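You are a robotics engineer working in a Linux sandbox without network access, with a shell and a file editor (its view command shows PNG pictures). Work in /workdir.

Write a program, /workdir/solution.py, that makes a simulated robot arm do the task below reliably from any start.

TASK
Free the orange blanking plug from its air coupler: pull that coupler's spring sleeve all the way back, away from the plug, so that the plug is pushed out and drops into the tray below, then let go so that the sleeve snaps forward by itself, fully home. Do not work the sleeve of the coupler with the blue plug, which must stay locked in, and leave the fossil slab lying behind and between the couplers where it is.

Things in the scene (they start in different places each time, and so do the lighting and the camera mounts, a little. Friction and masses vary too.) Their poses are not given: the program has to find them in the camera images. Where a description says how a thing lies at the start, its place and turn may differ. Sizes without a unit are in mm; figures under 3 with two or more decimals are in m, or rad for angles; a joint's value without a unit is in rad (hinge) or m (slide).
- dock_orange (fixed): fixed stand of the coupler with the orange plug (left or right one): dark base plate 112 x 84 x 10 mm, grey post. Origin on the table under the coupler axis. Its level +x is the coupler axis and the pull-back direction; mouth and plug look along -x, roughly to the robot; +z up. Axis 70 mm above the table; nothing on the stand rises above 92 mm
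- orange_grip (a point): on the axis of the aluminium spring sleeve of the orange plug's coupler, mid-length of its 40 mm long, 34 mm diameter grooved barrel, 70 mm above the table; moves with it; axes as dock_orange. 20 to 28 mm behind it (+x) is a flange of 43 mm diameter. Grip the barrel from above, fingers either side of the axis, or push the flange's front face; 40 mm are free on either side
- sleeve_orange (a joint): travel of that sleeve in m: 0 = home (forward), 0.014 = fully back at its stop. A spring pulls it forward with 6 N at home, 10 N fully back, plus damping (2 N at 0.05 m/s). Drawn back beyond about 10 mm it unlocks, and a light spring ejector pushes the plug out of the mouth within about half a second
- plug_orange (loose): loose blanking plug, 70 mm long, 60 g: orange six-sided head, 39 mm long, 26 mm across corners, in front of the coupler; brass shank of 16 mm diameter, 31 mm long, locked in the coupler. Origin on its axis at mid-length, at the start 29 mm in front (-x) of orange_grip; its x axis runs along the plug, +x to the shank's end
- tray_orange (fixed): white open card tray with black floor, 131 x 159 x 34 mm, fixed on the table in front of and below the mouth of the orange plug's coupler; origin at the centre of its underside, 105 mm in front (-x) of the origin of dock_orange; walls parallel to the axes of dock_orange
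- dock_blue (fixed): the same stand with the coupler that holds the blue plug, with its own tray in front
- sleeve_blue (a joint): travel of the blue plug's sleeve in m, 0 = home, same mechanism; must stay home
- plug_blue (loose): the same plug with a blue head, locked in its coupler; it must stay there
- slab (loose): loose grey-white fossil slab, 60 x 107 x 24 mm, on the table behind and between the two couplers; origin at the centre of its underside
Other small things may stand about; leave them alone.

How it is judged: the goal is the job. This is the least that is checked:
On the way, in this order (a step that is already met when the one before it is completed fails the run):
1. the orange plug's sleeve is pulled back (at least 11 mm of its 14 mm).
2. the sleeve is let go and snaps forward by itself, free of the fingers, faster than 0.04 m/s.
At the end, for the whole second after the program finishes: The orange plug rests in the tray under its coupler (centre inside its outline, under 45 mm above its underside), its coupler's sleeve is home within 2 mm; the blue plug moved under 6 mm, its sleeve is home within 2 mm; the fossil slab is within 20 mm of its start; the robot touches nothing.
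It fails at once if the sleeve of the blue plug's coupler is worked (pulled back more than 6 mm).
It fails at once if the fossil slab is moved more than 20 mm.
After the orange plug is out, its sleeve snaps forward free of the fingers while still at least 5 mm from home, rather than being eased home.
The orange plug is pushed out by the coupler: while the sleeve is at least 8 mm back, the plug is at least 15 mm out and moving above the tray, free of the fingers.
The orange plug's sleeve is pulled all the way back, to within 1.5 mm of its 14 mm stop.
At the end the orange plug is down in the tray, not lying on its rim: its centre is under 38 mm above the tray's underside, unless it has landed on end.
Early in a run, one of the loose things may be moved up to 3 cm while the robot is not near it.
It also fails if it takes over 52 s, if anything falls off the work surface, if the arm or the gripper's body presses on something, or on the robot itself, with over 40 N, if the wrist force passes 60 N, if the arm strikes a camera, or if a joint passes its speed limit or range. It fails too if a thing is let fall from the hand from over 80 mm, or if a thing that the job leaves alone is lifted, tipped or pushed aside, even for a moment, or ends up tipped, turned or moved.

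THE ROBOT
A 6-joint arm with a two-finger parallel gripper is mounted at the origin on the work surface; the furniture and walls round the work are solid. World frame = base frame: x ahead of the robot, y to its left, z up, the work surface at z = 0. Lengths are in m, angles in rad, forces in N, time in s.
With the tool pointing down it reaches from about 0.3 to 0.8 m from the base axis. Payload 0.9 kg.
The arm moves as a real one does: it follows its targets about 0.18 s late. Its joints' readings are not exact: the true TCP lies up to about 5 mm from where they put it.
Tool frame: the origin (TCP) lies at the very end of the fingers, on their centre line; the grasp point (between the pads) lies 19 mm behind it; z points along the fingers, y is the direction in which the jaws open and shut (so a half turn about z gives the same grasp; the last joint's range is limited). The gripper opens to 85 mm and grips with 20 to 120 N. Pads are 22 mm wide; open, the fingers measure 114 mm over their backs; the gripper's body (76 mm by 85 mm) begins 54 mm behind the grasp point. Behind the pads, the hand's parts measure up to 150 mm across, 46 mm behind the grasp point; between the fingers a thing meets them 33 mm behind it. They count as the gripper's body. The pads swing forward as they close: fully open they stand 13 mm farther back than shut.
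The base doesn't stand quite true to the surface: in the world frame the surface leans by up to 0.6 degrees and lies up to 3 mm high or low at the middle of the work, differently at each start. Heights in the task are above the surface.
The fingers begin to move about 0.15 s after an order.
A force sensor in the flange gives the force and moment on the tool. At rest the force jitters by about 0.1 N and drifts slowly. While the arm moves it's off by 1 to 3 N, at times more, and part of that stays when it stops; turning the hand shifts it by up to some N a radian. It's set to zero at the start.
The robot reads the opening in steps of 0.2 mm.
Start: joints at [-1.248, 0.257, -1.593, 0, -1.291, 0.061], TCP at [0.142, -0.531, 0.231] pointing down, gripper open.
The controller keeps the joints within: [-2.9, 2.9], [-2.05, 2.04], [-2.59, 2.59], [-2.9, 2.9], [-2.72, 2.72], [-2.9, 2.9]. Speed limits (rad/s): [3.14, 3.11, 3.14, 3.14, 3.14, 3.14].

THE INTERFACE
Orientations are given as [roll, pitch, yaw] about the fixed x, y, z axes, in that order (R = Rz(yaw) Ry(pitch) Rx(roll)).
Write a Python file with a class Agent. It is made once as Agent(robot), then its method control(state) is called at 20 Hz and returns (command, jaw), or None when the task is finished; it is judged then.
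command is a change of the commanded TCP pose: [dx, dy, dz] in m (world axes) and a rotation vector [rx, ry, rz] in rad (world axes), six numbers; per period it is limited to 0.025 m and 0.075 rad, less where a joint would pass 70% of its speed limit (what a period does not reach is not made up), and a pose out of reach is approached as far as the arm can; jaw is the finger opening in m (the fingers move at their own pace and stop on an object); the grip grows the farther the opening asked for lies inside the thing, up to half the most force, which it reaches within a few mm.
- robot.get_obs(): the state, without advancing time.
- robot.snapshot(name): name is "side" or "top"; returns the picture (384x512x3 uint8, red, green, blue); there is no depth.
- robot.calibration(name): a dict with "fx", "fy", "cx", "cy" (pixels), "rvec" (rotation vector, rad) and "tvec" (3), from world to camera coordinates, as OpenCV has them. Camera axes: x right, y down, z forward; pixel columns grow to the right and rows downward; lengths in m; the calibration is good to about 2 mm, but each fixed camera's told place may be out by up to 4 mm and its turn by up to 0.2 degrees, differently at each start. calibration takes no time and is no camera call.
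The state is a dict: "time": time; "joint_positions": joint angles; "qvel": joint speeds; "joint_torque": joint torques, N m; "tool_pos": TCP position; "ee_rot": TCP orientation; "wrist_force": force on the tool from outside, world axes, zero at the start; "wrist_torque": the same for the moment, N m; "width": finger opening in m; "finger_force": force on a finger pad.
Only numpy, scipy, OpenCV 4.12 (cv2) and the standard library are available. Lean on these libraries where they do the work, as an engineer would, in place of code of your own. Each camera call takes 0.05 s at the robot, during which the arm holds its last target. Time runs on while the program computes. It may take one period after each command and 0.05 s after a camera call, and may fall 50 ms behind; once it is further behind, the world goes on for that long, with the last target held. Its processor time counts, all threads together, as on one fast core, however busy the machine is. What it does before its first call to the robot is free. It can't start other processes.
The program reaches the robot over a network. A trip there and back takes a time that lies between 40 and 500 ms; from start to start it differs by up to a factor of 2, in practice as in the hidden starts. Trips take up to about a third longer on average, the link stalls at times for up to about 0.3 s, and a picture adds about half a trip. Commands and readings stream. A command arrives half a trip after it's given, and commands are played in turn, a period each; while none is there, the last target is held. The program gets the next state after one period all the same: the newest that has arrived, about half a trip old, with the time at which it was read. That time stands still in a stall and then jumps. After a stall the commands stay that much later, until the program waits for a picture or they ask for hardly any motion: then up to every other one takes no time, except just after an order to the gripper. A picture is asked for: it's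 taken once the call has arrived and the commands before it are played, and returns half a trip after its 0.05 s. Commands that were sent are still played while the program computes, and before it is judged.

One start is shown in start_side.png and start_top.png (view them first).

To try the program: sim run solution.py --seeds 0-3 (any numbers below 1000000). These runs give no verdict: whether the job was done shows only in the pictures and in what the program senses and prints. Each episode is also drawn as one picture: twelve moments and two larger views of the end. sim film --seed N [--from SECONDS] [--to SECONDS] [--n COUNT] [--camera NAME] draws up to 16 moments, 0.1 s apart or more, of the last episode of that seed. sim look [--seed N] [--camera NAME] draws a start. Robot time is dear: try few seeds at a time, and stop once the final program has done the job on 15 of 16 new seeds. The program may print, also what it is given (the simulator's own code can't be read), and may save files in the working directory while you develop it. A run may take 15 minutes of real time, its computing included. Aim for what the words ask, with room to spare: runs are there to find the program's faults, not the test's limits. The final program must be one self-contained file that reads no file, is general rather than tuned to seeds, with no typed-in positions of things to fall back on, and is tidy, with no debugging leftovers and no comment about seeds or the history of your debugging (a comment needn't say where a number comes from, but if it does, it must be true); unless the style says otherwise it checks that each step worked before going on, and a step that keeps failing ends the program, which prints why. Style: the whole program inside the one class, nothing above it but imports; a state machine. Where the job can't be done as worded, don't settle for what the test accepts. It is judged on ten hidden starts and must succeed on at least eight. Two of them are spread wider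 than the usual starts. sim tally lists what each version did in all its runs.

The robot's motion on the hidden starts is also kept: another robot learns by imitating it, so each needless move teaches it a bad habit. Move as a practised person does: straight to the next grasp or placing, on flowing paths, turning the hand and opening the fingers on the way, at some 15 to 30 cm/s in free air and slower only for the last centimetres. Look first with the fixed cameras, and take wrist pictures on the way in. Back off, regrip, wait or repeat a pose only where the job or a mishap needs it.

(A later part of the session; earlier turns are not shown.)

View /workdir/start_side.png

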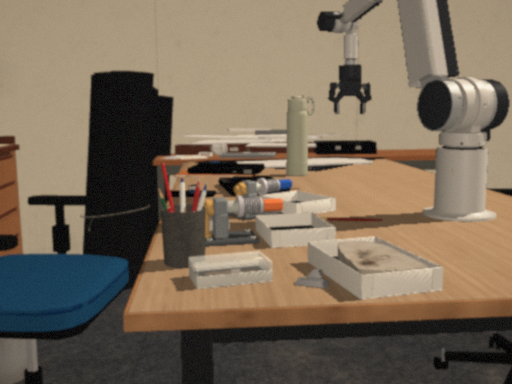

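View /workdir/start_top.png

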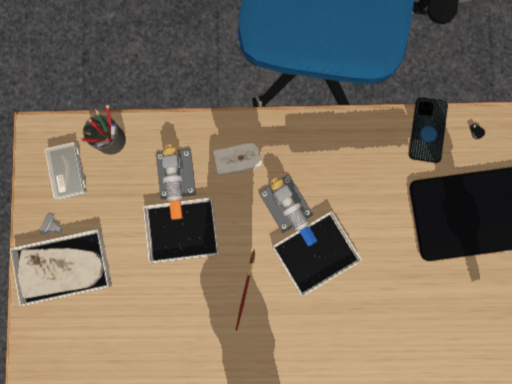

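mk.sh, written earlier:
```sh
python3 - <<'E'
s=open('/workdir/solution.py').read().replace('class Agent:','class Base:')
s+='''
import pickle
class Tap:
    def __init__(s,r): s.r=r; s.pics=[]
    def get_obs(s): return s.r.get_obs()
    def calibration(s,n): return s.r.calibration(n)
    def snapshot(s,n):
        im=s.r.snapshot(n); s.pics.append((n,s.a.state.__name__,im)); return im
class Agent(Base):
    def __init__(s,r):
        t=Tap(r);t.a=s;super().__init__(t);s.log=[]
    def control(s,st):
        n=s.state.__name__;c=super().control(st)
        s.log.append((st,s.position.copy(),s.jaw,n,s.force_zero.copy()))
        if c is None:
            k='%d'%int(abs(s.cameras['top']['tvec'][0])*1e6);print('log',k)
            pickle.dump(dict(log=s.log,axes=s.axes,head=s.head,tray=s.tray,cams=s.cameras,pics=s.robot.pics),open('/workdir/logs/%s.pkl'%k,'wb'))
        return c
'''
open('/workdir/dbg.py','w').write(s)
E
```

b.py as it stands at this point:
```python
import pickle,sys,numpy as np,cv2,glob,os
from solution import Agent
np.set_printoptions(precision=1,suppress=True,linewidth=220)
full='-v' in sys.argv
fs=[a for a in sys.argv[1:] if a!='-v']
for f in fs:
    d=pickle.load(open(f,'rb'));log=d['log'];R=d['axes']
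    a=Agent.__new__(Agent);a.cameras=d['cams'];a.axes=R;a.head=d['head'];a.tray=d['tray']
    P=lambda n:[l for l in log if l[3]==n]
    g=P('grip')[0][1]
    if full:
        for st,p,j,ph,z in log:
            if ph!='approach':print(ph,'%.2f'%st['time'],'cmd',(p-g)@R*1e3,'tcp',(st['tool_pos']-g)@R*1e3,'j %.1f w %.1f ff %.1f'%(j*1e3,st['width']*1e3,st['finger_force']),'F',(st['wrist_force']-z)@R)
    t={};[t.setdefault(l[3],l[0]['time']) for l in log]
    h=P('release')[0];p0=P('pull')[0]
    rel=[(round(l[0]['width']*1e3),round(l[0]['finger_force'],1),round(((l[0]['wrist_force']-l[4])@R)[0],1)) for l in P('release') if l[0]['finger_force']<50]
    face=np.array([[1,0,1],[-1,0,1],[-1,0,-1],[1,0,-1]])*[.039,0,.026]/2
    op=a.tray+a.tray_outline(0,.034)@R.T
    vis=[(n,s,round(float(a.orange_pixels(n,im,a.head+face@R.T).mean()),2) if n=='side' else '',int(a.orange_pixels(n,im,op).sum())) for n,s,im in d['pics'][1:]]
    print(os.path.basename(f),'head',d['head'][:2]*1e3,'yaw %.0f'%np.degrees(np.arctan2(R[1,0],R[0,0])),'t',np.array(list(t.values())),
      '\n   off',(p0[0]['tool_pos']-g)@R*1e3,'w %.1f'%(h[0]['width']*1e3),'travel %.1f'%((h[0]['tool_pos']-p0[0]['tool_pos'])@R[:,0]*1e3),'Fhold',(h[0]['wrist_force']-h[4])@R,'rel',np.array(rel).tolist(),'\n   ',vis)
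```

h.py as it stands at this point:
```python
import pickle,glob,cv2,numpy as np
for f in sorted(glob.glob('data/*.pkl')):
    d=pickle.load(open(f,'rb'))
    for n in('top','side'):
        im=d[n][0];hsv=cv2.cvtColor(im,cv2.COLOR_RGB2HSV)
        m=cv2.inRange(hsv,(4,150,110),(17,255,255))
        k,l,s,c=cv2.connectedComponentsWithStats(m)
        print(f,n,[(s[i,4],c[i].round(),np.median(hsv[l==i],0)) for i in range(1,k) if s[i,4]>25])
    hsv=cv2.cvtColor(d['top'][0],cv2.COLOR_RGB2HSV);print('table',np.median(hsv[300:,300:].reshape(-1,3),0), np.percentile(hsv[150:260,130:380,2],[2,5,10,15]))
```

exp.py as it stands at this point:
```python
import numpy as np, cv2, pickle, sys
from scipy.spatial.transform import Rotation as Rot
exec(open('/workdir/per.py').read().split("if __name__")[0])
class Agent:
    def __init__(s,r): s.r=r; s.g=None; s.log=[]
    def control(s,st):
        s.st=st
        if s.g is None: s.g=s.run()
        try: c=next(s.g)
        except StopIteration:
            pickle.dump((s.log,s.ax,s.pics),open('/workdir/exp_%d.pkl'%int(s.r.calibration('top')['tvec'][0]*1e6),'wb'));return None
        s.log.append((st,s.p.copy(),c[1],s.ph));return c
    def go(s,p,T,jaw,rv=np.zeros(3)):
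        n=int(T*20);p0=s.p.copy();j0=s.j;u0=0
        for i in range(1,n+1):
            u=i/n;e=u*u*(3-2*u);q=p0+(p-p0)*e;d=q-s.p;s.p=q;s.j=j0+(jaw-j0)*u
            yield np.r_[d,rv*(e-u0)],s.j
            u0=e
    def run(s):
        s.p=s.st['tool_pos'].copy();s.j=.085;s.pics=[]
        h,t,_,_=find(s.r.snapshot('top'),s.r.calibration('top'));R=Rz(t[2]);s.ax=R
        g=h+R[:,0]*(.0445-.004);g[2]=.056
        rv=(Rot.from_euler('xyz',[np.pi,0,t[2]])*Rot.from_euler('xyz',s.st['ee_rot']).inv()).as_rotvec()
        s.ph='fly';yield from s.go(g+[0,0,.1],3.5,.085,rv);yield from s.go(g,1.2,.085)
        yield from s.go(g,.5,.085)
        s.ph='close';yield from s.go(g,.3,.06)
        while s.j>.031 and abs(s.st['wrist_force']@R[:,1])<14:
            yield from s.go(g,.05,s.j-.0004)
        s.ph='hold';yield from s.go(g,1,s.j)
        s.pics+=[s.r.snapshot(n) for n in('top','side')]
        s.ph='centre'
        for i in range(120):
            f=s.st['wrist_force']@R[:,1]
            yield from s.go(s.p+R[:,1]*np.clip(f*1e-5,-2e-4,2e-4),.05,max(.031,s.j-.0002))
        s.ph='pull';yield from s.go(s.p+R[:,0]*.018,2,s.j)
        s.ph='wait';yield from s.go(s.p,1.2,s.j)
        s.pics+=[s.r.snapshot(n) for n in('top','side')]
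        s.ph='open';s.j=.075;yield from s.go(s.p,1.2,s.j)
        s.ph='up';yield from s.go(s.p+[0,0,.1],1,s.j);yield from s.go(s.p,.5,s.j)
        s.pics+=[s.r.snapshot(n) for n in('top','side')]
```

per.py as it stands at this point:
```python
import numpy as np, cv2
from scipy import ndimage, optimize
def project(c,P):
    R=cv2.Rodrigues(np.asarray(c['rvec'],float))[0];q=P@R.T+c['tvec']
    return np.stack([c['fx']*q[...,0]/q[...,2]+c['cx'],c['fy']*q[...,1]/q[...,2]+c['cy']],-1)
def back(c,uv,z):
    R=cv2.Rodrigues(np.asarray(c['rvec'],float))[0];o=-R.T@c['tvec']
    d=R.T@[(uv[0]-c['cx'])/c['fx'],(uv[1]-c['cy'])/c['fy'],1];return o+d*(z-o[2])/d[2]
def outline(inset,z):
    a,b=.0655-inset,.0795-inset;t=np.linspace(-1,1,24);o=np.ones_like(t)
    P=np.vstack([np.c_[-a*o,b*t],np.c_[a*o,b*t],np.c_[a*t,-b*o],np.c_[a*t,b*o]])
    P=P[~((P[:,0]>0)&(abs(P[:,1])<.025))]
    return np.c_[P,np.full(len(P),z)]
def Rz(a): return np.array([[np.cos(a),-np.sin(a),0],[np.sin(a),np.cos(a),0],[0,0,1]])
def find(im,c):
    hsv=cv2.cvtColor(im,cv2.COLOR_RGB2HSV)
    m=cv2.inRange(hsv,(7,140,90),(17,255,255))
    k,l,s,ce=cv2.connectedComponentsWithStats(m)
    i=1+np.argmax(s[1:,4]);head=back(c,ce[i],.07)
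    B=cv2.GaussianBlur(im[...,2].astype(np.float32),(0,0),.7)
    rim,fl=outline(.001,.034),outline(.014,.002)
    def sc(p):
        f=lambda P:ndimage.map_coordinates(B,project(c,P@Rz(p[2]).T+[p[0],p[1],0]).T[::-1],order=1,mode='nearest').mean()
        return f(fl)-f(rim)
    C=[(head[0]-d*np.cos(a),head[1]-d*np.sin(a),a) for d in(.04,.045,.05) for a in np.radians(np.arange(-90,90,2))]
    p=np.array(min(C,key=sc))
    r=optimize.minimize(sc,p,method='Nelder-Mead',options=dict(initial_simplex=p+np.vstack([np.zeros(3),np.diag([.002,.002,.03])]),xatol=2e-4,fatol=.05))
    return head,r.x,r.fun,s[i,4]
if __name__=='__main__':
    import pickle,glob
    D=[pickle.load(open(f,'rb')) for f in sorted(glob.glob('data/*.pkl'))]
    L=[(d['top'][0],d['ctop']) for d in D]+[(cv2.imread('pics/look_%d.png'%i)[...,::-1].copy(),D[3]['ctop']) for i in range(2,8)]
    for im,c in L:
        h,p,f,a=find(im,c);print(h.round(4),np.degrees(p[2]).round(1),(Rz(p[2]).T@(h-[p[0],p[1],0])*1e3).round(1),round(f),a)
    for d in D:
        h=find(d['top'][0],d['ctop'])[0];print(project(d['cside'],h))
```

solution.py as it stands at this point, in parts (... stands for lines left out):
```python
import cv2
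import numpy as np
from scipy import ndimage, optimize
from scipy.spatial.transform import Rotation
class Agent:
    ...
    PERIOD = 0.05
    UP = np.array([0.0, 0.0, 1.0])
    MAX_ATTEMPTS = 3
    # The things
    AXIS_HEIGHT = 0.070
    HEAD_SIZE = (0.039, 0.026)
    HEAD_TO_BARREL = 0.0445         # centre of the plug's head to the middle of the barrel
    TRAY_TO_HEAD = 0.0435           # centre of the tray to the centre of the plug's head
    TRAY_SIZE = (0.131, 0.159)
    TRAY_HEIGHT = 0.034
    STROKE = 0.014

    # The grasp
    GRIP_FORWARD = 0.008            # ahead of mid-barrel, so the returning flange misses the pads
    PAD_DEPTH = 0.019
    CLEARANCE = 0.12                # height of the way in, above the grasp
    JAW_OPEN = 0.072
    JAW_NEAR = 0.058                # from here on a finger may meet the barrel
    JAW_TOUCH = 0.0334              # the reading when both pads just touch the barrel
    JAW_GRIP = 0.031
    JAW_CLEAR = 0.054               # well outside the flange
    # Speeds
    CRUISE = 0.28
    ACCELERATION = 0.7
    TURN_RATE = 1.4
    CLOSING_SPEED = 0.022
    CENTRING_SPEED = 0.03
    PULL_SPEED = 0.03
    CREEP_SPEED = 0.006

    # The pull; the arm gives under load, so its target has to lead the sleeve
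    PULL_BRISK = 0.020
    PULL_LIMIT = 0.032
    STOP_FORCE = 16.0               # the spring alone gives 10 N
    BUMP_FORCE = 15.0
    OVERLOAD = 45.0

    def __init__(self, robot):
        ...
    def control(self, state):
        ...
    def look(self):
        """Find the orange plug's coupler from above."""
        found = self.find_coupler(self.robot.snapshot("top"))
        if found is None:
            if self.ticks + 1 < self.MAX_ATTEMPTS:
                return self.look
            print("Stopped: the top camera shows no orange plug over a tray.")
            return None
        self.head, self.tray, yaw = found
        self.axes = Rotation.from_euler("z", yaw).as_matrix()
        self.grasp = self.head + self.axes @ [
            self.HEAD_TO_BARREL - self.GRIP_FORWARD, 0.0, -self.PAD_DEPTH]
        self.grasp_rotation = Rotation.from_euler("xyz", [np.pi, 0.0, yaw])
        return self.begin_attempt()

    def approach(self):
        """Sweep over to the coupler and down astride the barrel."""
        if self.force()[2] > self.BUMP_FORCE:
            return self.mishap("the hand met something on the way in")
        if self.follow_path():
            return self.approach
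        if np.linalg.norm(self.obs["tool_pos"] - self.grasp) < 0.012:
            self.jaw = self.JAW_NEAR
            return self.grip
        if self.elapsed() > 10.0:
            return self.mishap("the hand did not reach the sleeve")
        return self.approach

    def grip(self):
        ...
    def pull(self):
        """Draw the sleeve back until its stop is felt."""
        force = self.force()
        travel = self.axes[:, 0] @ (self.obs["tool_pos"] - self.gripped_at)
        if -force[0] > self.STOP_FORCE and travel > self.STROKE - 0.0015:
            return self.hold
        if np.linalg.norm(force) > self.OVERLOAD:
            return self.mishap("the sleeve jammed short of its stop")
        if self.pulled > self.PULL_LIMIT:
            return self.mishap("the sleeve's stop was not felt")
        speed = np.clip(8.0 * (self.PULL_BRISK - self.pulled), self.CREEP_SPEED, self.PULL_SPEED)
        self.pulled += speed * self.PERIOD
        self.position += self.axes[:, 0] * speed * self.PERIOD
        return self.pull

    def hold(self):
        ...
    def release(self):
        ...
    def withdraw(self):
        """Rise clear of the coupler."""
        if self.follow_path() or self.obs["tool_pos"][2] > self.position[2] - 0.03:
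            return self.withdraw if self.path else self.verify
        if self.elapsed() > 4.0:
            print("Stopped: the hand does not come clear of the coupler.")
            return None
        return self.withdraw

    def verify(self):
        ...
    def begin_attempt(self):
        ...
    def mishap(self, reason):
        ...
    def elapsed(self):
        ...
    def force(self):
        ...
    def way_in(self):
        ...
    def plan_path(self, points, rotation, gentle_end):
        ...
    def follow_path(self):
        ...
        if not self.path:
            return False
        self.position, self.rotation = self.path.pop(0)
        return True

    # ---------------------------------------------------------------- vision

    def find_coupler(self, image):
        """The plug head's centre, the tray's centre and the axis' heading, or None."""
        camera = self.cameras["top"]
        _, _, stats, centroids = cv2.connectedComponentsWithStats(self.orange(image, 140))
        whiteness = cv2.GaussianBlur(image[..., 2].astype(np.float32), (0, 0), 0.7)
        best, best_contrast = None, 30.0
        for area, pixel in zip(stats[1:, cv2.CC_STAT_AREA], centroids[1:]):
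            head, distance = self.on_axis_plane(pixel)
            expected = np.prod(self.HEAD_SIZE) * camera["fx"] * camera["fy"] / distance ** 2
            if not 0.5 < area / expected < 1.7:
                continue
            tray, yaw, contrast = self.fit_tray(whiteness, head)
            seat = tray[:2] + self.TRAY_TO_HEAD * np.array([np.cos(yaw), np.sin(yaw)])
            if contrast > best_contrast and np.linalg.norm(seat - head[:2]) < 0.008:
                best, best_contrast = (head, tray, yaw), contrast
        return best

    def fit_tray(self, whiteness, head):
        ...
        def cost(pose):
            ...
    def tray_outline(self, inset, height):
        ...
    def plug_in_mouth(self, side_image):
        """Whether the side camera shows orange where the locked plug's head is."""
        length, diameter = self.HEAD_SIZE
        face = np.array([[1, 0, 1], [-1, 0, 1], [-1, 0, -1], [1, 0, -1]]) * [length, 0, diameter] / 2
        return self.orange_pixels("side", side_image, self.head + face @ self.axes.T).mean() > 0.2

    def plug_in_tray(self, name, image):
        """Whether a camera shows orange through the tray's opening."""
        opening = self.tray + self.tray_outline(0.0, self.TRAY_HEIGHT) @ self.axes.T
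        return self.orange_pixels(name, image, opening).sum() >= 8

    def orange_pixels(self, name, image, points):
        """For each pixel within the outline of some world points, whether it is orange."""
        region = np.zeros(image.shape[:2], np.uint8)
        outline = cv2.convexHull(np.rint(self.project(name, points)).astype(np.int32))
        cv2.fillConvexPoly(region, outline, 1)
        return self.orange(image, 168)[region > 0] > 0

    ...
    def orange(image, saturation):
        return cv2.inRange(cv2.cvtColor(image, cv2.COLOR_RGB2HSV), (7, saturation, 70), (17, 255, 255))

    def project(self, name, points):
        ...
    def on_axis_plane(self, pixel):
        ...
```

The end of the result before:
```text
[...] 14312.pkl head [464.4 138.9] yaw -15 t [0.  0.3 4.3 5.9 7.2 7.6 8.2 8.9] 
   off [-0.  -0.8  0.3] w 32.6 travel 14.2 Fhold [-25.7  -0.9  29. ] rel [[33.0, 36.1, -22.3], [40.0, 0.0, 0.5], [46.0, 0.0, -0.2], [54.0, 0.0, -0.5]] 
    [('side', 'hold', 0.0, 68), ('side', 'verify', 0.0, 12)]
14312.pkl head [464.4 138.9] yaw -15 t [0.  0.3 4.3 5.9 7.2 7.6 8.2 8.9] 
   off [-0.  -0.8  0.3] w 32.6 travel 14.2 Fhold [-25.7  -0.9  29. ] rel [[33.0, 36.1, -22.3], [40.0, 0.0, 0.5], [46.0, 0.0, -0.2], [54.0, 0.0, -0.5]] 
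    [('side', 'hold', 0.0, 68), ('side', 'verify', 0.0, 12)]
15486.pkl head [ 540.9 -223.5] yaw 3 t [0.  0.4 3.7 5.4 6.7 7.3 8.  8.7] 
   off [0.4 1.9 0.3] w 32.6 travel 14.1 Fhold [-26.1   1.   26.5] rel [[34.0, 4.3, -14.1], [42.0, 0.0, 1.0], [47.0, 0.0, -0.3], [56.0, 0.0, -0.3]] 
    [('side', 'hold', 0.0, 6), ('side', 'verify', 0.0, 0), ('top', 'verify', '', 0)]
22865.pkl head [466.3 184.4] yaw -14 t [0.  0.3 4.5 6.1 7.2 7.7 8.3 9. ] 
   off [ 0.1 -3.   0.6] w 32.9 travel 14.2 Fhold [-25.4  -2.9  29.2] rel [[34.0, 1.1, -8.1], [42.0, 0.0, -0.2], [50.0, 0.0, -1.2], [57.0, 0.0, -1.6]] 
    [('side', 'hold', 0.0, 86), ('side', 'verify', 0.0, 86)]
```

```bash
cd /workdir; cat > c.py <<'E'
import pickle,sys,numpy as np,cv2
from solution import Agent
rows=[]
for f in sys.argv[1:]:
    d=pickle.load(open(f,'rb'));a=Agent.__new__(Agent);a.cameras=d['cams'];r=[]
    for n,s,im in d['pics'][:5]:
        u,v=a.project(n,d['head'][None]-[0.01,0,.02])[0];h=36 if n=='side' else 60
        c=cv2.getRectSubPix(im,(2*h,2*h),(round(u)+.5,round(v)+.5));c=cv2.resize(c[...,::-1],(320,320),interpolation=cv2.INTER_CUBIC)
        cv2.putText(c,n+' '+s,(4,14),0,.5,(0,255,0));r.append(c)
    rows.append(np.hstack(r+[r[0]*0]*(5-len(r))))
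cv2.imwrite('T.png',np.vstack(rows))
E
python3 c.py logs/*
```

View /workdir/T.png

View /workdir/pics/film_9_3.png

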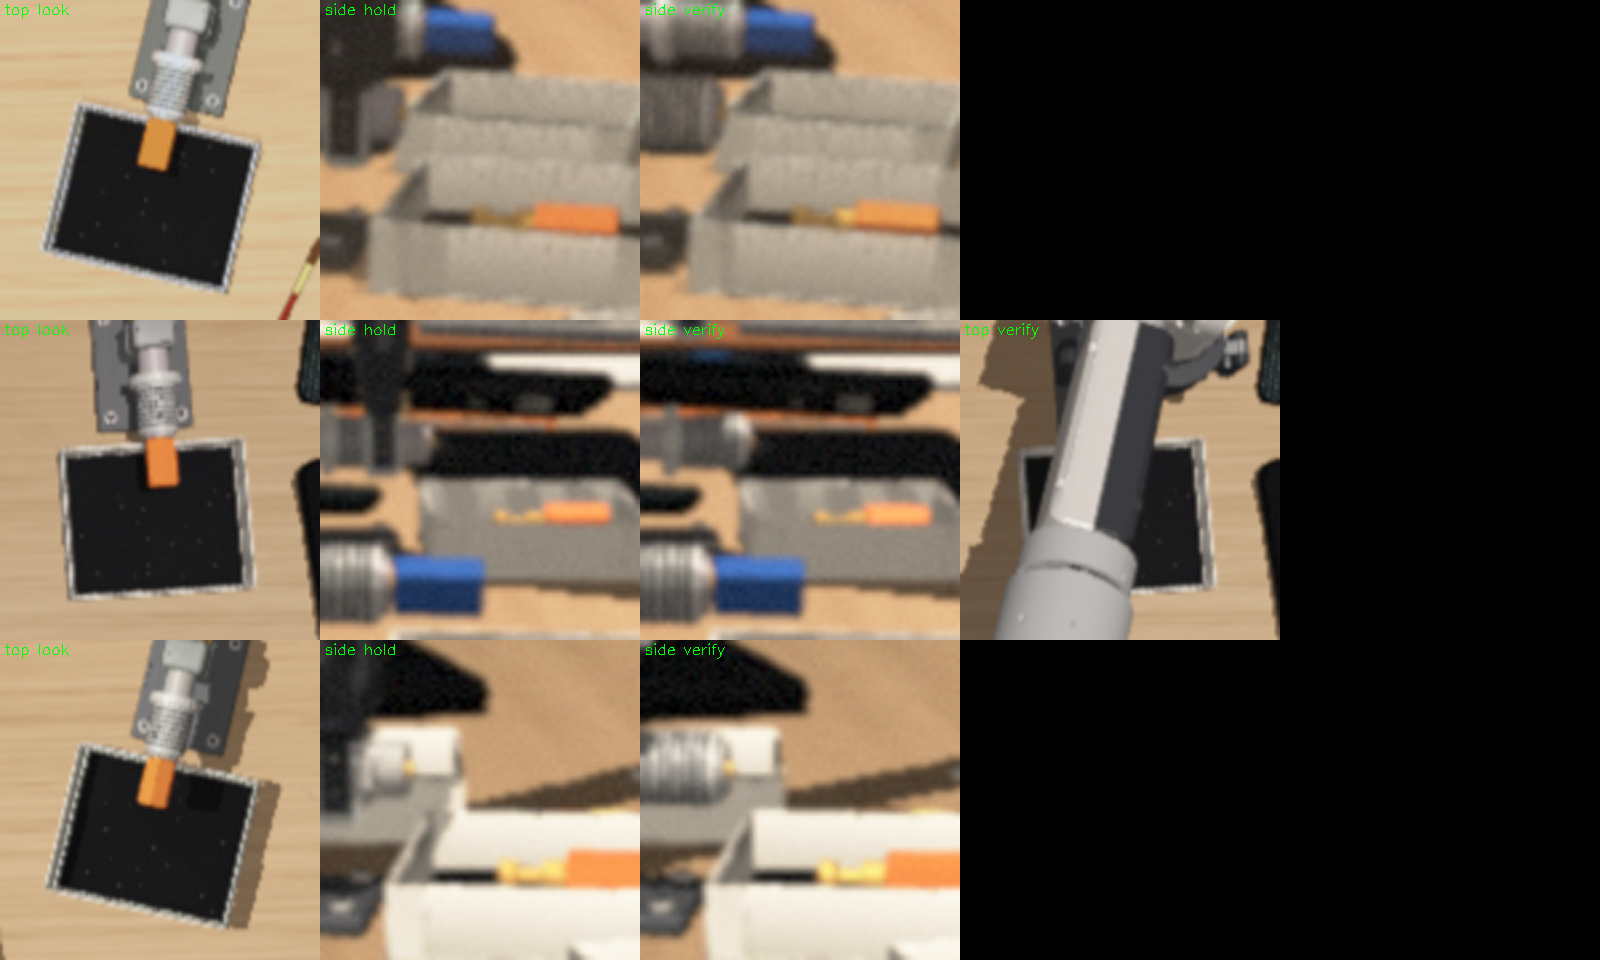

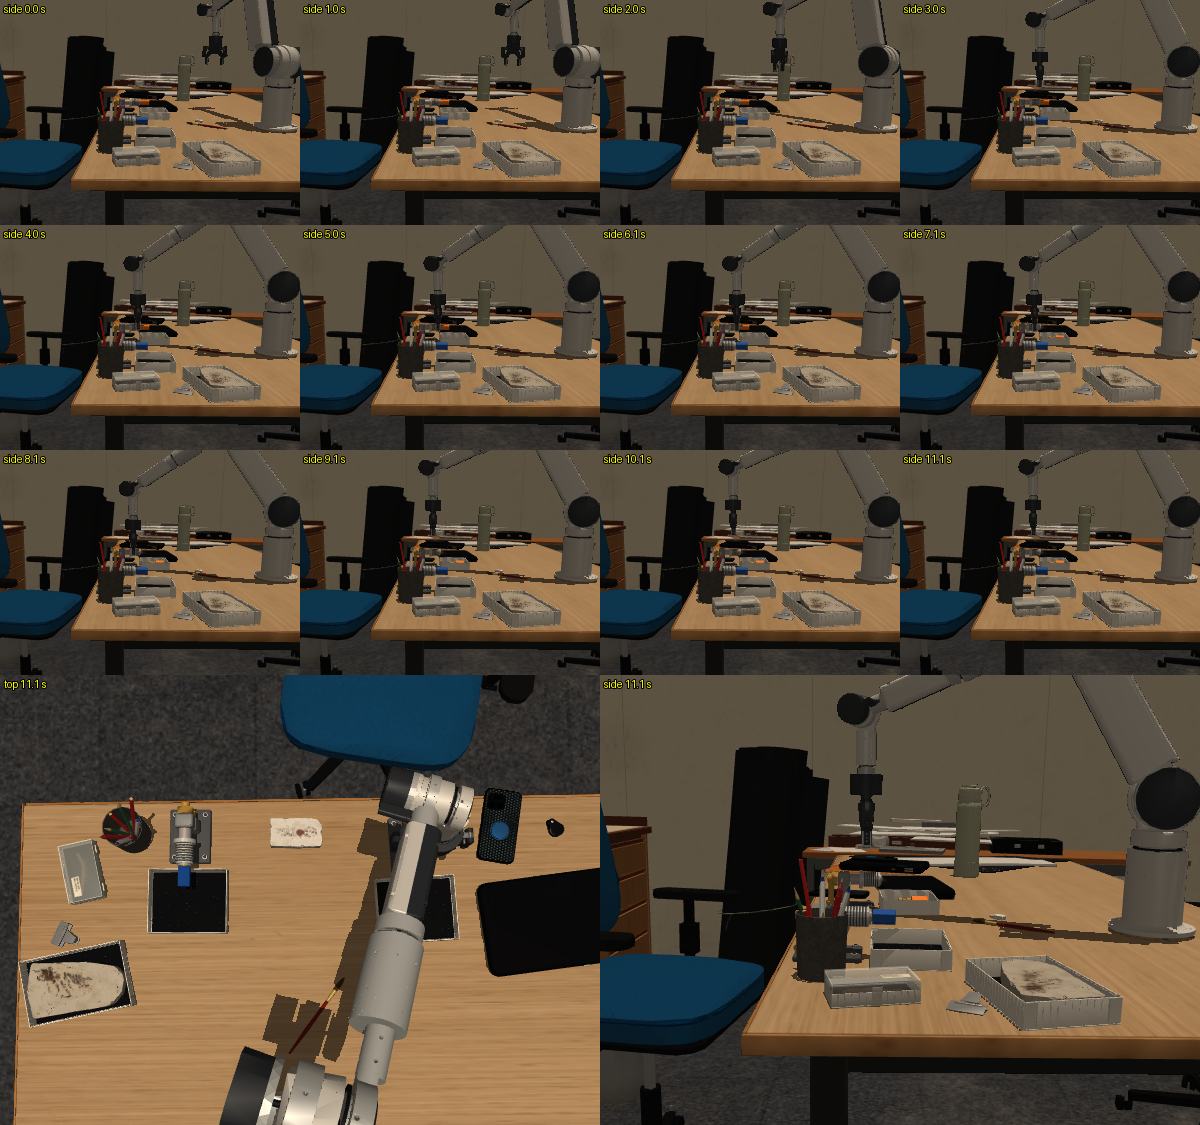

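```bash
cd /workdir; python3 - <<'E'
s=open('solution.py').read()
def rep(a,b):
    global s
    assert a in s,a
    s=s.replace(a,b)
rep('''    CREEP_SPEED = 0.006
''','''    CREEP_SPEED = 0.004
    YIELD = 1e-4                    # speed per newton at which the hand gives way across the axis
''')
rep('PULL_BRISK = 0.020','PULL_BRISK = 0.019')
rep('''        self.position += self.axes[:, 0] * speed * self.PERIOD
''','''        self.position += self.axes @ [speed, *(self.YIELD * force[1:])] * self.PERIOD
''')
rep('''        found = self.find_coupler(self.robot.snapshot("top"))
''','''        image = self.robot.snapshot("top")
        found = next(filter(None, (self.find_coupler(image, s) for s in self.SATURATIONS)), None)
''')
rep('def find_coupler(self, image):','def find_coupler(self, image, saturation):')
rep('self.orange(image, 140)','self.orange(image, saturation)')
rep('''    STROKE = 0.014
''','''    STROKE = 0.014
    SATURATIONS = (140, 165, 120)   # least saturation of the orange, tried in turn
''')
rep('''        return self.orange_pixels("side", side_image, self.head + face @ self.axes.T).mean() > 0.2
''','''        head = self.head + face @ self.axes.T
        return self.orange_pixels("side", side_image, head, 165).mean() > 0.2
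''')
rep('''        """Whether a camera shows orange through the tray's opening."""
        opening = self.tray + self.tray_outline(0.0, self.TRAY_HEIGHT) @ self.axes.T
        return self.orange_pixels(name, image, opening).sum() >= 8
''','''        """Whether a camera shows orange inside the tray, below its rim."""
        inside = np.vstack([self.tray_outline(0.008, height) for height in (0.012, 0.026)])
        return self.orange_pixels(name, image, self.tray + inside @ self.axes.T, 130).sum() >= 10
''')
rep('def orange_pixels(self, name, image, points):','def orange_pixels(self, name, image, points, saturation):')
rep('self.orange(image, 168)','self.orange(image, saturation)')
rep('''        return cv2.inRange(cv2.cvtColor(image, cv2.COLOR_RGB2HSV), (7, saturation, 70), (17, 255, 255))
''','''        hsv = cv2.cvtColor(image, cv2.COLOR_RGB2HSV)
        return cv2.inRange(hsv, (6, saturation, 70), (20, 255, 255))
''')
rep('''        if self.follow_path() or self.obs["tool_pos"][2] > self.position[2] - 0.03:
            return self.withdraw if self.path else self.verify
''','''        if self.follow_path():
            return self.withdraw
        if self.obs["tool_pos"][2] > self.grasp[2] + 0.02:
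            return self.verify
''')
rep('''        """Find the orange plug's coupler from above."""''','''        """Find the orange plug's coupler from above."""''')
open('solution.py','w').write(s)
b=open('b.py').read()
b=b.replace("a.head+face@R.T)","a.head+face@R.T,165)").replace("im,op)","im,op,130)").replace("a.tray_outline(0,.034)","np.vstack([a.tray_outline(.008,h) for h in(.012,.026)])")
open('b.py','w').write(b)
E
python3 b.py logs/*
cat > t.py <<'E'
import pickle,glob,cv2,numpy as np,time
from solution import Agent
from scipy.spatial.transform import Rotation
D=[pickle.load(open(f,'rb')) for f in sorted(glob.glob('data/*.pkl'))]
face=np.array([[1,0,1],[-1,0,1],[-1,0,-1],[1,0,-1]])*[.039,0,.026]/2
a=Agent.__new__(Agent)
for d in D:
    a.cameras={'top':d['ctop'],'side':d['cside']};t=time.time();a.head,a.tray,y=a.find_coupler(d['top'][0],140);t=time.time()-t
    a.axes=R=Rotation.from_euler('z',y).as_matrix()
    ims=[d['side'][0]]+[pickle.load(open(f,'rb'))[2][k] for f in glob.glob('exp_%d.pkl'%int(d['ctop']['tvec'][0]*1e6)) for k in(1,3,5)]
    print(round(t,2),[(a.orange_pixels('side',im,a.head+face@R.T,165).mean().round(2),a.plug_in_tray('side',im)) for im in ims])
L=[(d['top'][0],d['ctop']) for d in D]+[(cv2.imread('pics/look_%d.png'%i)[...,::-1].copy(),D[3]['ctop']) for i in range(2,8)]
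for f in glob.glob('logs/*'):
    d=pickle.load(open(f,'rb'));L.append((d['pics'][0][2],d['cams']['top']))
for im,c in L:
    a.cameras={'top':c};h0,_,y0=a.find_coupler(im,140);u,v=a.project('top',h0[None])[0].astype(int);o=[]
    for g in([.55]*3,[1.3]*3,[1.15,1,.8],[.9,1,1.15],[1.1,1.1,.9]):
        i2=np.clip(im*np.array(g),0,255).astype(np.uint8)
        r=next(filter(None,(a.find_coupler(i2,s) for s in a.SATURATIONS)),None)
        o.append('MISS' if r is None else '%.1fmm %.1fdeg'%(np.linalg.norm(r[0]-h0)*1e3,np.degrees(r[2]-y0)))
    print(cv2.cvtColor(im,cv2.COLOR_RGB2HSV)[v,u],o)
E
python3 t.py
```

```text
14312.pkl head [464.4 138.9] yaw -15 t [0.  0.3 4.3 5.9 7.2 7.6 8.2 8.9] 
   off [-0.  -0.8  0.3] w 32.6 travel 14.2 Fhold [-25.7  -0.9  29. ] rel [[33.0, 36.1, -22.3], [40.0, 0.0, 0.5], [46.0, 0.0, -0.2], [54.0, 0.0, -0.5]] 
    [('side', 'hold', 0.0, 138), ('side', 'verify', 0.0, 137)]
15486.pkl head [ 540.9 -223.5] yaw 3 t [0.  0.4 3.7 5.4 6.7 7.3 8.  8.7] 
   off [0.4 1.9 0.3] w 32.6 travel 14.1 Fhold [-26.1   1.   26.5] rel [[34.0, 4.3, -14.1], [42.0, 0.0, 1.0], [47.0, 0.0, -0.3], [56.0, 0.0, -0.3]] 
    [('side', 'hold', 0.0, 68), ('side', 'verify', 0.0, 61), ('top', 'verify', '', 0)]
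22865.pkl head [466.3 184.4] yaw -14 t [0.  0.3 4.5 6.1 7.2 7.7 8.3 9. ] 
   off [ 0.1 -3.   0.6] w 32.9 travel 14.2 Fhold [-25.4  -2.9  29.2] rel [[34.0, 1.1, -8.1], [42.0, 0.0, -0.2], [50.0, 0.0, -1.2], [57.0, 0.0, -1.6]] 
    [('side', 'hold', 0.0, 164), ('side', 'verify', 0.0, 152)]
0.04 [(np.float64(0.74), np.False_), (np.float64(0.69), np.False_), (np.float64(0.0), np.True_), (np.float64(0.0), np.True_)]
0.06 [(np.float64(0.62), np.False_), (np.float64(0.63), np.False_), (np.float64(0.0), np.True_), (np.float64(0.0), np.True_)]
0.02 [(np.float64(0.57), np.False_)]
0.02 [(np.float64(0.79), np.False_)]
[ 14 178 235] ['1.1mm 0.0deg', '0.5mm 0.0deg', '0.9mm 0.0deg', '0.3mm -0.0deg', '0.5mm -0.0deg']
[ 13 185 218] ['0.7mm -0.0deg', '0.3mm 0.0deg', '0.5mm 0.0deg', '0.5mm 0.0deg', '0.3mm -0.1deg']
[ 14 182 221] ['1.0mm -0.0deg', '2.0mm 0.0deg', '0.6mm 0.0deg', '0.5mm -0.0deg', '0.3mm -0.0deg']
[ 13 180 232] ['1.2mm -0.0deg', '0.1mm -0.0deg', '0.8mm -0.0deg', '0.8mm -0.0deg', '0.5mm 0.0deg']
[ 13 170 238] ['0.3mm 0.0deg', '0.3mm 0.0deg', '0.5mm 0.0deg', '0.5mm 0.0deg', '0.2mm 0.1deg']
[ 13 184 214] ['0.8mm -0.0deg', '0.4mm -0.0deg', '0.4mm 0.0deg', '0.1mm -0.0deg', '0.2mm -0.0deg']
[ 15 179 222] ['1.2mm -0.0deg', '0.3mm -0.0deg', '3.6mm 0.0deg', '0.4mm 0.0deg', '0.7mm -0.0deg']
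[ 13 175 224] ['0.9mm 0.0deg', '0.3mm -0.0deg', '0.3mm -0.0deg', '0.1mm -0.0deg', '0.1mm -0.0deg']
[ 14 177 233] ['1.0mm 0.0deg', '0.2mm -0.0deg', '0.7mm 0.0deg', '0.3mm -0.0deg', '0.3mm -0.0deg']
[ 16 168 206] ['0.5mm 0.0deg', '0.1mm -0.0deg', '0.3mm 0.0deg', '0.6mm 0.0deg', '0.6mm 0.0deg']
[ 13 180 232] ['1.2mm -0.0deg', '0.1mm -0.0deg', '0.8mm -0.0deg', '0.8mm -0.0deg', '0.5mm 0.0deg']
[ 14 182 221] ['1.0mm -0.0deg', '2.0mm 0.0deg', '0.6mm 0.0deg', '0.5mm -0.0deg', '0.3mm -0.0deg']
[ 16 178 215] ['0.9mm -0.0deg', '0.4mm -0.0deg', '0.5mm 0.0deg', '0.3mm -0.0deg', '0.4mm 0.0deg']
```

```bash
cd /workdir; sed -i 's/SATURATIONS = (140, 165, 120)/SATURATIONS = (145, 165, 120)/' solution.py; sh mk.sh; mv logs logs0; mkdir logs; cp dbg.py stress.py; cat >> stress.py <<'E'
    def begin_attempt(s):
        k=int(abs(s.cameras['top']['tvec'][0])*1e6)
        if s.attempts==0:
            s.grasp=s.grasp+s.axes@{9842:[-.006,.005,.004],17968:[.019,-.006,-.003]}.get(k,[0,0,0])
        if k==22865: s.PULL_LIMIT=.008 if s.attempts==0 else .032
        return super().begin_attempt()
E
sim run stress.py --seeds 0-2; python3 b.py logs/*; python3 b.py -v logs/17968.pkl | sed -n 14,90p;  python3 c.py logs/*
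```

View /workdir/T.png

```text
seed 0: ran (11.01 s)
  peaks (forces smoothed over 0.04 s; joint_speed as a share of its limit): {'wrist_N': 22.76, 'joint_speed': 0.21}
  printed:
    Done: the orange plug is in its tray.
    log 17968
seed 1: stopped at 4.32 s: the force at the wrist passed 60 N (4.32 s)
  peaks (forces smoothed over 0.04 s; joint_speed as a share of its limit): {'wrist_N': 60.75, 'joint_speed': 0.26}
seed 2: ran (16.68 s)
  peaks (forces smoothed over 0.04 s; joint_speed as a share of its limit): {'wrist_N': 27.58, 'joint_speed': 0.24}
  printed:
    Attempt 1: the sleeve's stop was not felt.
    Done: the orange plug is in its tray.
    log 22865
seed 0 drawn, picture: /workdir/pics/film_12_0.png
seed 1 drawn, picture: /workdir/pics/film_12_1.png
seed 2 drawn, picture: /workdir/pics/film_12_2.png
3 run
17968.pkl head [565.4 186.2] yaw -17 t [0.  0.3 4.6 5.8 7.7 8.1 8.6 9.3] 
   off [0.5 4.  1.6] w 40.1 travel 14.7 Fhold [-19.2  -1.4  12.5] rel [[45.0, 0.0, -0.7], [52.0, 0.0, 0.6], [59.0, 0.0, -0.0]] 
    [('side', 'hold', 0.0, 171), ('side', 'verify', 0.0, 170)]
22865.pkl head [466.1 184.5] yaw -14 t [ 0.   0.3  4.5  6.1  6.4  7.   7.8 13. ] 
   off [ 0.1 -3.   0.6] w 32.9 travel 0.0 Fhold [-4.6 -4.5 23.4] rel [[34.0, 0.9, -3.1], [40.0, 0.0, -0.4], [48.0, 0.0, -0.7], [55.0, 0.0, -0.7], [34.0, 1.3, -9.3], [41.0, 0.0, 0.2], [47.0, 0.0, -0.5], [55.0, 0.0, 0.0]] 
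    [('side', 'verify', 0.57, 0), ('side', 'hold', 0.0, 156), ('side', 'verify', 0.0, 153)]
grip 5.16 cmd [0. 0. 0.] tcp [ 0.2 -0.1  0.7] j 43.7 w 51.6 ff 0.0 F [-0.5 -0.4  0.1]
grip 5.21 cmd [0. 0. 0.] tcp [ 0.2 -0.   0.7] j 42.6 w 50.4 ff 0.8 F [-0.3  1.4  0.9]
grip 5.25 cmd [-0.   1.5  0. ] tcp [0.3 0.3 0.8] j 41.5 w 49.4 ff 2.3 F [-1.4  4.1  3. ]
grip 5.31 cmd [-0.  3.  0.] tcp [0.4 0.8 0.8] j 40.4 w 48.2 ff 3.1 F [-1.2  6.1  4.4]
grip 5.36 cmd [-0.   4.5  0. ] tcp [0.4 1.3 0.8] j 39.3 w 47.3 ff 4.1 F [-1.7  8.2  7.3]
grip 5.40 cmd [-0.  6.  0.] tcp [0.5 1.7 0.9] j 38.2 w 46.3 ff 5.1 F [-1.8 10.9  8.5]
grip 5.46 cmd [-0.   7.5  0. ] tcp [0.5 2.2 0.9] j 37.1 w 45.1 ff 6.0 F [-1.9 11.2 11.1]
grip 5.51 cmd [-0.  8.  0.] tcp [0.5 2.7 1. ] j 36.0 w 43.9 ff 6.1 F [-1.5 11.9 12.2]
grip 5.55 cmd [-0.  8.  0.] tcp [0.6 3.2 1.2] j 34.9 w 43.0 ff 6.5 F [-1.1 12.9 12.5]
grip 5.61 cmd [-0.   6.5  0. ] tcp [0.5 3.8 1.4] j 33.8 w 41.8 ff 14.7 F [-1.3  3.4 10.7]
grip 5.65 cmd [-0.  5.  0.] tcp [0.5 3.9 1.5] j 32.7 w 41.0 ff 30.2 F [-1.8  0.4 13.8]
grip 5.71 cmd [-0.   3.9  0. ] tcp [0.5 3.9 1.6] j 31.6 w 40.3 ff 49.4 F [-1.6 -3.9 15. ]
grip 5.76 cmd [-0.  4.  0.] tcp [0.5 4.  1.7] j 31.0 w 40.1 ff 59.9 F [-2.2 -7.5 16.7]
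pull 5.81 cmd [1.5 3.9 0.1] tcp [0.5 4.  1.6] j 31.0 w 40.1 ff 60.0 F [-3.1 -9.7 18.3]
pull 5.86 cmd [3.  3.9 0.2] tcp [0.4 4.  1.6] j 31.0 w 40.1 ff 60.2 F [ -3.6 -10.8  19.6]
pull 5.91 cmd [4.5 3.8 0.3] tcp [0.4 3.9 1.6] j 31.0 w 40.1 ff 60.2 F [ -3.8 -10.6  19.5]
pull 5.96 cmd [6.  3.7 0.4] tcp [0.4 3.9 1.6] j 31.0 w 40.1 ff 60.2 F [ -3.9 -10.6  19.3]
pull 6.01 cmd [7.5 3.7 0.5] tcp [0.4 3.9 1.6] j 31.0 w 40.1 ff 60.2 F [ -3.8 -10.8  19.7]
pull 6.06 cmd [9.  3.6 0.6] tcp [0.4 3.9 1.6] j 31.0 w 40.1 ff 60.2 F [ -3.6 -10.8  19.7]
pull 6.11 cmd [10.5  3.6  0.7] tcp [0.5 3.9 1.6] j 31.0 w 40.1 ff 60.3 F [ -4.4 -10.   19.9]
pull 6.16 cmd [12.   3.6  0.8] tcp [0.5 3.8 1.6] j 31.0 w 40.1 ff 60.8 F [-6.7 -6.8 19.2]
pull 6.21 cmd [13.5  3.5  0.9] tcp [0.9 3.8 1.7] j 31.0 w 40.1 ff 60.8 F [-7.2 -6.5 16.8]
pull 6.26 cmd [15.   3.5  0.9] tcp [1.7 3.8 1.7] j 31.0 w 40.1 ff 60.9 F [-8.  -6.5 17.3]
pull 6.31 cmd [16.5  3.5  1. ] tcp [2.8 3.8 1.7] j 31.0 w 40.1 ff 61.0 F [-8.8 -6.2 17.3]
pull 6.36 cmd [17.5  3.4  1.1] tcp [4.1 3.8 1.7] j 31.0 w 40.1 ff 61.1 F [-8.7 -5.6 17.4]
pull 6.41 cmd [18.1  3.4  1.2] tcp [5.5 3.8 1.7] j 31.0 w 40.1 ff 61.2 F [-9.2 -5.2 17.4]
pull 6.46 cmd [18.5  3.4  1.3] tcp [6.8 3.8 1.7] j 31.0 w 40.1 ff 61.2 F [-9.8 -5.5 17.3]
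pull 6.51 cmd [18.7  3.3  1.4] tcp [8.  3.8 1.7] j 31.0 w 40.1 ff 61.3 F [-10.9  -5.7  17.3]
pull 6.56 cmd [18.9  3.3  1.5] tcp [9.4 3.8 1.8] j 31.0 w 40.1 ff 61.4 F [-10.9  -5.9  16.9]
pull 6.61 cmd [19.1  3.3  1.5] tcp [10.8  3.7  1.8] j 31.0 w 40.1 ff 61.4 F [-10.7  -4.4  16.6]
pull 6.66 cmd [19.3  3.3  1.6] tcp [11.8  3.7  1.5] j 31.0 w 40.1 ff 64.0 F [-8.3 -2.7 11.7]
pull 6.70 cmd [19.5  3.3  1.7] tcp [12.5  3.7  1.2] j 31.0 w 40.1 ff 68.2 F [-10.2  -2.1  14.2]
pull 6.76 cmd [19.7  3.3  1.7] tcp [13.3  3.7  0.9] j 31.0 w 40.1 ff 71.8 F [-10.9  -2.3  11.8]
pull 6.81 cmd [19.9  3.2  1.8] tcp [13.7  3.7  0.8] j 31.0 w 40.1 ff 73.1 F [-10.5  -2.7  13. ]
pull 6.86 cmd [20.1  3.2  1.9] tcp [14.   3.7  0.9] j 31.0 w 40.1 ff 73.1 F [-11.1  -2.1  11.2]
pull 6.90 cmd [20.3  3.2  1.9] tcp [14.3  3.7  0.9] j 31.0 w 40.1 ff 73.1 F [-11.1  -2.2  11.7]
pull 6.96 cmd [20.5  3.2  2. ] tcp [14.5  3.7  0.9] j 31.0 w 40.1 ff 73.1 F [-11.   -2.1  10.8]
pull 7.01 cmd [20.7  3.2  2. ] tcp [14.6  3.7  0.9] j 31.0 w 40.1 ff 73.1 F [-10.8  -2.2  10.7]
pull 7.06 cmd [20.9  3.2  2.1] tcp [14.8  3.7  0.9] j 31.0 w 40.1 ff 73.1 F [-10.9  -1.8  10.2]
pull 7.11 cmd [21.1  3.2  2.1] tcp [14.9  3.7  0.9] j 31.0 w 40.1 ff 73.1 F [-11.4  -1.6  10. ]
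pull 7.16 cmd [21.3  3.2  2.2] tcp [15.   3.7  0.9] j 31.0 w 40.1 ff 73.1 F [-11.1  -1.4  10.2]
pull 7.21 cmd [21.5  3.2  2.2] tcp [15.2  3.7  0.9] j 31.0 w 40.1 ff 73.1 F [-11.3  -1.7   9.7]
pull 7.26 cmd [21.7  3.2  2.3] tcp [15.2  3.7  0.9] j 31.0 w 40.1 ff 73.2 F [-12.   -1.5  10. ]
pull 7.31 cmd [21.9  3.2  2.3] tcp [15.2  3.7  0.9] j 31.0 w 40.1 ff 73.2 F [-12.1  -1.4   9.9]
pull 7.36 cmd [22.1  3.1  2.4] tcp [15.2  3.6  0.9] j 31.0 w 40.1 ff 73.3 F [-12.7  -1.6  10.1]
pull 7.40 cmd [22.3  3.1  2.4] tcp [15.2  3.6  0.9] j 31.0 w 40.1 ff 73.3 F [-13.2  -1.6  10.5]
pull 7.46 cmd [22.5  3.1  2.5] tcp [15.2  3.6  0.9] j 31.0 w 40.1 ff 73.4 F [-14.1  -1.6  10.7]
pull 7.51 cmd [22.7  3.1  2.5] tcp [15.2  3.6  0.9] j 31.0 w 40.1 ff 73.5 F [-14.6  -1.3  10.5]
pull 7.56 cmd [22.9  3.1  2.6] tcp [15.2  3.6  0.9] j 31.0 w 40.1 ff 73.5 F [-14.7  -1.6  10.9]
pull 7.60 cmd [23.1  3.1  2.6] tcp [15.2  3.6  0.9] j 31.0 w 40.1 ff 73.6 F [-15.4  -1.6  11.1]
pull 7.66 cmd [23.1  3.1  2.6] tcp [15.2  3.6  0.9] j 31.0 w 40.1 ff 73.7 F [-16.   -1.3  11.2]
hold 7.71 cmd [23.1  3.1  2.6] tcp [15.2  3.6  0.9] j 31.0 w 40.1 ff 73.7 F [-16.7  -1.5  11.5]
hold 7.76 cmd [23.1  3.1  2.6] tcp [15.2  3.6  0.9] j 31.0 w 40.1 ff 73.8 F [-17.1  -1.3  11.5]
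release 8.09 cmd [23.1  3.1  2.6] tcp [15.1  3.6  0.9] j 72.0 w 40.1 ff 74.1 F [-19.2  -1.4  12.5]
release 8.14 cmd [23.1  3.1  2.6] tcp [15.1  3.6  0.9] j 72.0 w 40.1 ff 74.1 F [-19.1  -1.6  12.7]
release 8.19 cmd [23.1  3.1  2.6] tcp [15.1  3.6  0.9] j 72.0 w 40.1 ff 74.1 F [-19.1  -1.5  12.7]
release 8.24 cmd [23.1  3.1  2.6] tcp [15.1  3.6  0.9] j 72.0 w 40.1 ff 74.1 F [-19.3  -1.6  12.6]
release 8.28 cmd [23.1  3.1  2.6] tcp [15.1  3.6  0.9] j 72.0 w 40.1 ff 74.1 F [-19.3  -1.7  12.2]
release 8.34 cmd [23.1  3.1  2.6] tcp [15.1  3.6  0.9] j 72.0 w 40.1 ff 74.1 F [-19.4  -1.4  12.7]
release 8.38 cmd [23.1  3.1  2.6] tcp [15.1  3.6  0.9] j 72.0 w 40.1 ff 74.1 F [-19.4  -1.4  12.3]
release 8.44 cmd [23.1  3.1  2.6] tcp [15.8  3.7  0.7] j 72.0 w 44.6 ff 0.0 F [-0.7 -0.   0.1]
release 8.49 cmd [23.1  3.1  2.6] tcp [18.2  4.6  0.9] j 72.0 w 52.1 ff 0.0 F [0.6 0.5 0.4]
release 8.54 cmd [23.1  3.1  2.6] tcp [19.2  4.3  1.2] j 72.0 w 59.3 ff 0.0 F [-0.   0.5  0. ]
withdraw 8.59 cmd [23.1  3.1  4.4] tcp [20.   4.   1.5] j 72.0 w 66.5 ff 0.0 F [-0.3  0.2 -0.4]
withdraw 8.63 cmd [23.1  3.1  7.9] tcp [20.7  3.7  1.8] j 72.0 w 71.3 ff 0.0 F [-0.1 -0.4 -0.6]
withdraw 8.68 cmd [23.1  3.1 13.1] tcp [21.3  3.5  2.1] j 72.0 w 72.0 ff 0.0 F [-0.4 -0.1 -0.4]
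withdraw 8.74 cmd [23.1  3.1 20.1] tcp [21.9  3.2  2.4] j 72.0 w 72.0 ff 0.0 F [-0.2  0.   0.1]
withdraw 8.79 cmd [23.1  3.1 28.9] tcp [22.3  3.   2.5] j 72.0 w 72.0 ff 0.0 F [-0.   0.2 -0.1]
withdraw 8.84 cmd [23.1  3.1 39.4] tcp [22.6  2.9  2.7] j 72.0 w 72.0 ff 0.0 F [-0.4  0.2 -0.1]
withdraw 8.89 cmd [23.1  3.1 51.2] tcp [22.9  3.   2.9] j 72.0 w 72.0 ff 0.0 F [-0.6  0.  -0.1]
withdraw 8.93 cmd [23.1  3.1 61.6] tcp [23.2  3.   3.2] j 72.0 w 72.0 ff 0.0 F [-0.7  0.1 -0.3]
withdraw 8.99 cmd [23.1  3.1 70.7] tcp [22.5  2.5  4.8] j 72.0 w 72.0 ff 0.0 F [-0.3 -0.5 -0.3]
withdraw 9.04 cmd [23.1  3.1 78.3] tcp [22.1  2.1  8.7] j 72.0 w 72.0 ff 0.0 F [-0.5 -0.5 -0.9]
withdraw 9.09 cmd [23.1  3.1 84.4] tcp [22.1  2.1 15.3] j 72.0 w 72.0 ff 0.0 F [-0.8 -0.8 -0.6]
withdraw 9.13 cmd [23.1  3.1 89.1] tcp [22.4  2.3 22.5] j 72.0 w 72.0 ff 0.0 F [ 0.2 -0.1 -0.4]
withdraw 9.19 cmd [23.1  3.1 92.1] tcp [22.9  2.6 34.5] j 72.0 w 72.0 ff 0.0 F [ 0.6 -1.4 -0.4]
withdraw 9.24 cmd [23.1  3.1 92.6] tcp [23.4  3.  45.2] j 72.0 w 72.0 ff 0.0 F [-0.1  0.3 -0.5]
```

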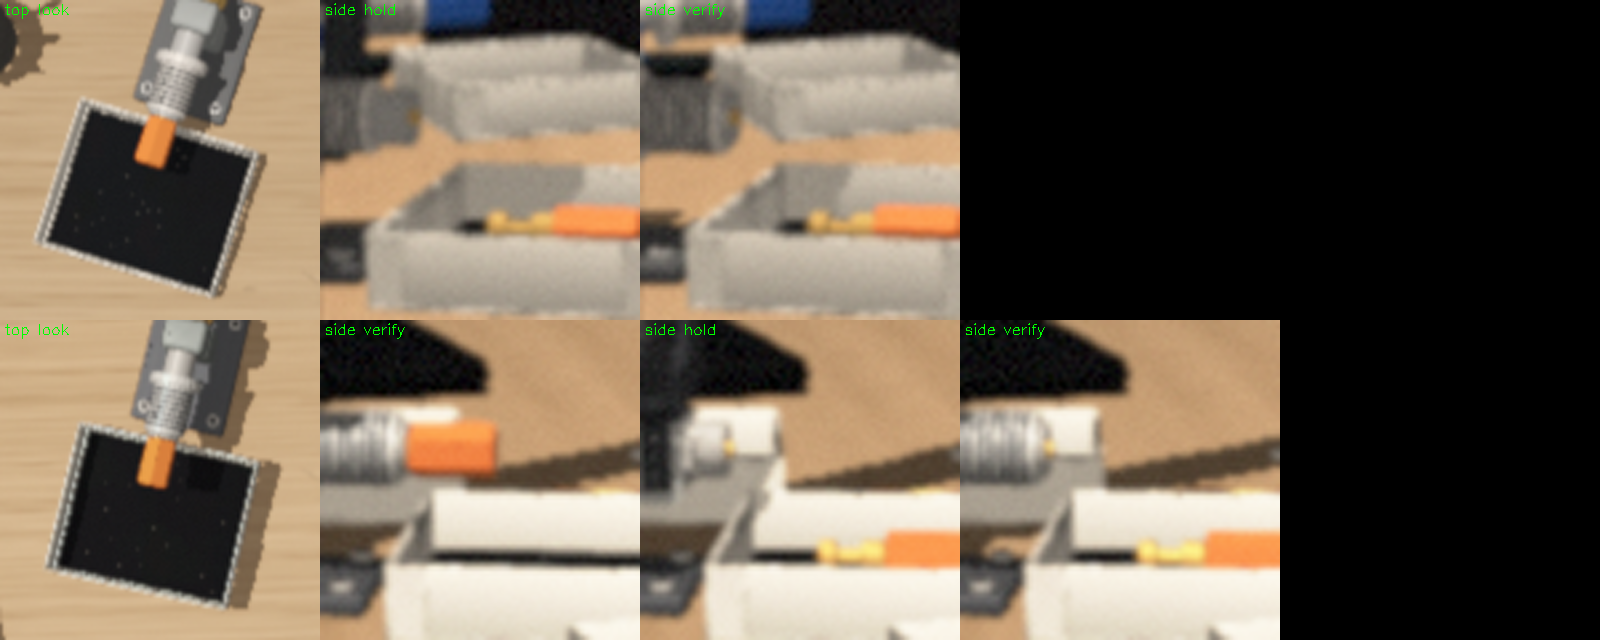

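```bash
cd /workdir; cat >> stress.py <<'E'
    def force(s):
        f=super().force();o=s.obs
        if s.state.__name__ in('grip','pull') or len(s.path)<4: print(s.state.__name__,'%.2f'%o['time'],((s.position-s.head)@s.axes*1e3).round(1),((o['tool_pos']-s.head)@s.axes*1e3).round(1),'%.1f %.1f %.1f'%(s.jaw*1e3,o['width']*1e3,o['finger_force']),f.round(1),flush=True)
        return f
E
sim run stress.py --seeds 1
```

```text
seed 1: stopped at 4.32 s: the force at the wrist passed 60 N (4.32 s)
  peaks (forces smoothed over 0.04 s; joint_speed as a share of its limit): {'wrist_N': 60.75, 'joint_speed': 0.26}
  printed:
    approach 2.97 [ 30.5   5.  -10.1] [31.7  4.  28.5] 72.0 72.0 0.0 [1.7 5.5 0.6]
    approach 3.02 [ 30.5   5.  -12.1] [31.6  4.1 21.5] 72.0 72.0 0.0 [2.6 4.4 0.7]
    approach 3.07 [ 30.5   5.  -13.9] [31.4  4.2 17. ] 72.0 72.0 0.0 [1.7 5.3 0.3]
    approach 3.12 [ 30.5   5.  -15. ] [31.2  4.4 11.2] 72.0 72.0 0.0 [2.3 5.  0.5]
    approach 3.17 [ 30.5   5.  -15. ] [31.1  4.5  6.8] 72.0 72.0 0.0 [2.5 4.8 0.2]
    approach 3.23 [ 30.5   5.  -15. ] [31.   4.6  3. ] 72.0 72.0 0.0 [ 3.1  5.1 -0.2]
    approach 3.27 [ 30.5   5.  -15. ] [30.9  4.7 -0.4] 72.0 72.0 0.0 [ 2.8  5.2 -0.2]
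    approach 3.32 [ 30.5   5.  -15. ] [30.9  4.7 -2.9] 72.0 72.0 0.0 [1.9 5.4 0.1]
    approach 3.37 [ 30.5   5.  -15. ] [30.9  4.7 -5.6] 72.0 72.0 0.0 [1.7 5.6 0.2]
    grip 3.42 [ 30.5   5.  -15. ] [30.8  4.7 -8.4] 58.0 72.0 0.0 [1.4 2.8 0.2]
    grip 3.48 [ 30.5   6.5 -15. ] [ 30.8   4.8 -10.5] 56.9 72.0 0.0 [0.7 1.1 0.1]
    grip 3.52 [ 30.5   8.  -15. ] [ 30.8   4.9 -12.2] 55.8 72.0 0.0 [ 0.1  0.8 -0.2]
    grip 3.57 [ 30.5   9.5 -15. ] [ 30.7   5.  -13.1] 54.7 72.0 0.0 [ 0.1  0.3 -0.4]
    grip 3.62 [ 30.5  11.  -15. ] [ 30.7   5.  -13.8] 53.6 72.0 0.0 [0.3 0.1 0. ]
    grip 3.67 [ 30.5  12.5 -15. ] [ 30.8   5.  -14. ] 52.5 72.0 0.0 [-0.  -0.   0.2]
    grip 3.73 [ 30.5  14.  -15. ] [ 30.9   4.9 -14.1] 51.4 72.0 0.0 [ 0.2  0.1 -0. ]
    grip 3.75 [ 30.5  15.5 -15. ] [ 30.9   4.9 -14.1] 50.3 72.0 0.0 [ 0.2  0.  -0.1]
    grip 3.83 [ 30.5  17.  -15. ] [ 30.8   5.  -14.3] 49.2 71.5 0.0 [ 0.   0.  -0.2]
    grip 3.88 [ 30.5  18.5 -15. ] [ 30.4   5.3 -14.7] 48.1 65.0 0.0 [-0.1  0.2  0. ]
    grip 3.92 [ 30.5  20.  -15. ] [ 29.7   6.1 -15.3] 47.0 57.8 3.1 [-1.4 -1.   3.7]
    grip 3.98 [ 30.5  21.5 -15. ] [ 30.    5.  -15.1] 45.9 55.4 8.4 [ -7.4 -15.9   8.3]
    grip 4.02 [ 30.5  20.  -15. ] [ 30.1   4.7 -14.9] 44.8 55.0 8.4 [ -6.8 -17.1   4.7]
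    grip 4.07 [ 30.5  18.5 -15. ] [ 30.4   4.3 -14.7] 43.7 53.8 11.9 [ -6.5 -23.7   1. ]
    grip 4.11 [ 30.5  17.  -15. ] [ 30.6   3.9 -14.5] 42.6 52.8 14.5 [ -6.3 -29.6  -3.1]
    grip 4.16 [ 30.5  15.5 -15. ] [ 30.9   3.5 -14.3] 41.5 51.8 18.2 [ -7.2 -37.2  -7.1]
seed 1 drawn, picture: /workdir/pics/film_13_1.png
1 run
```

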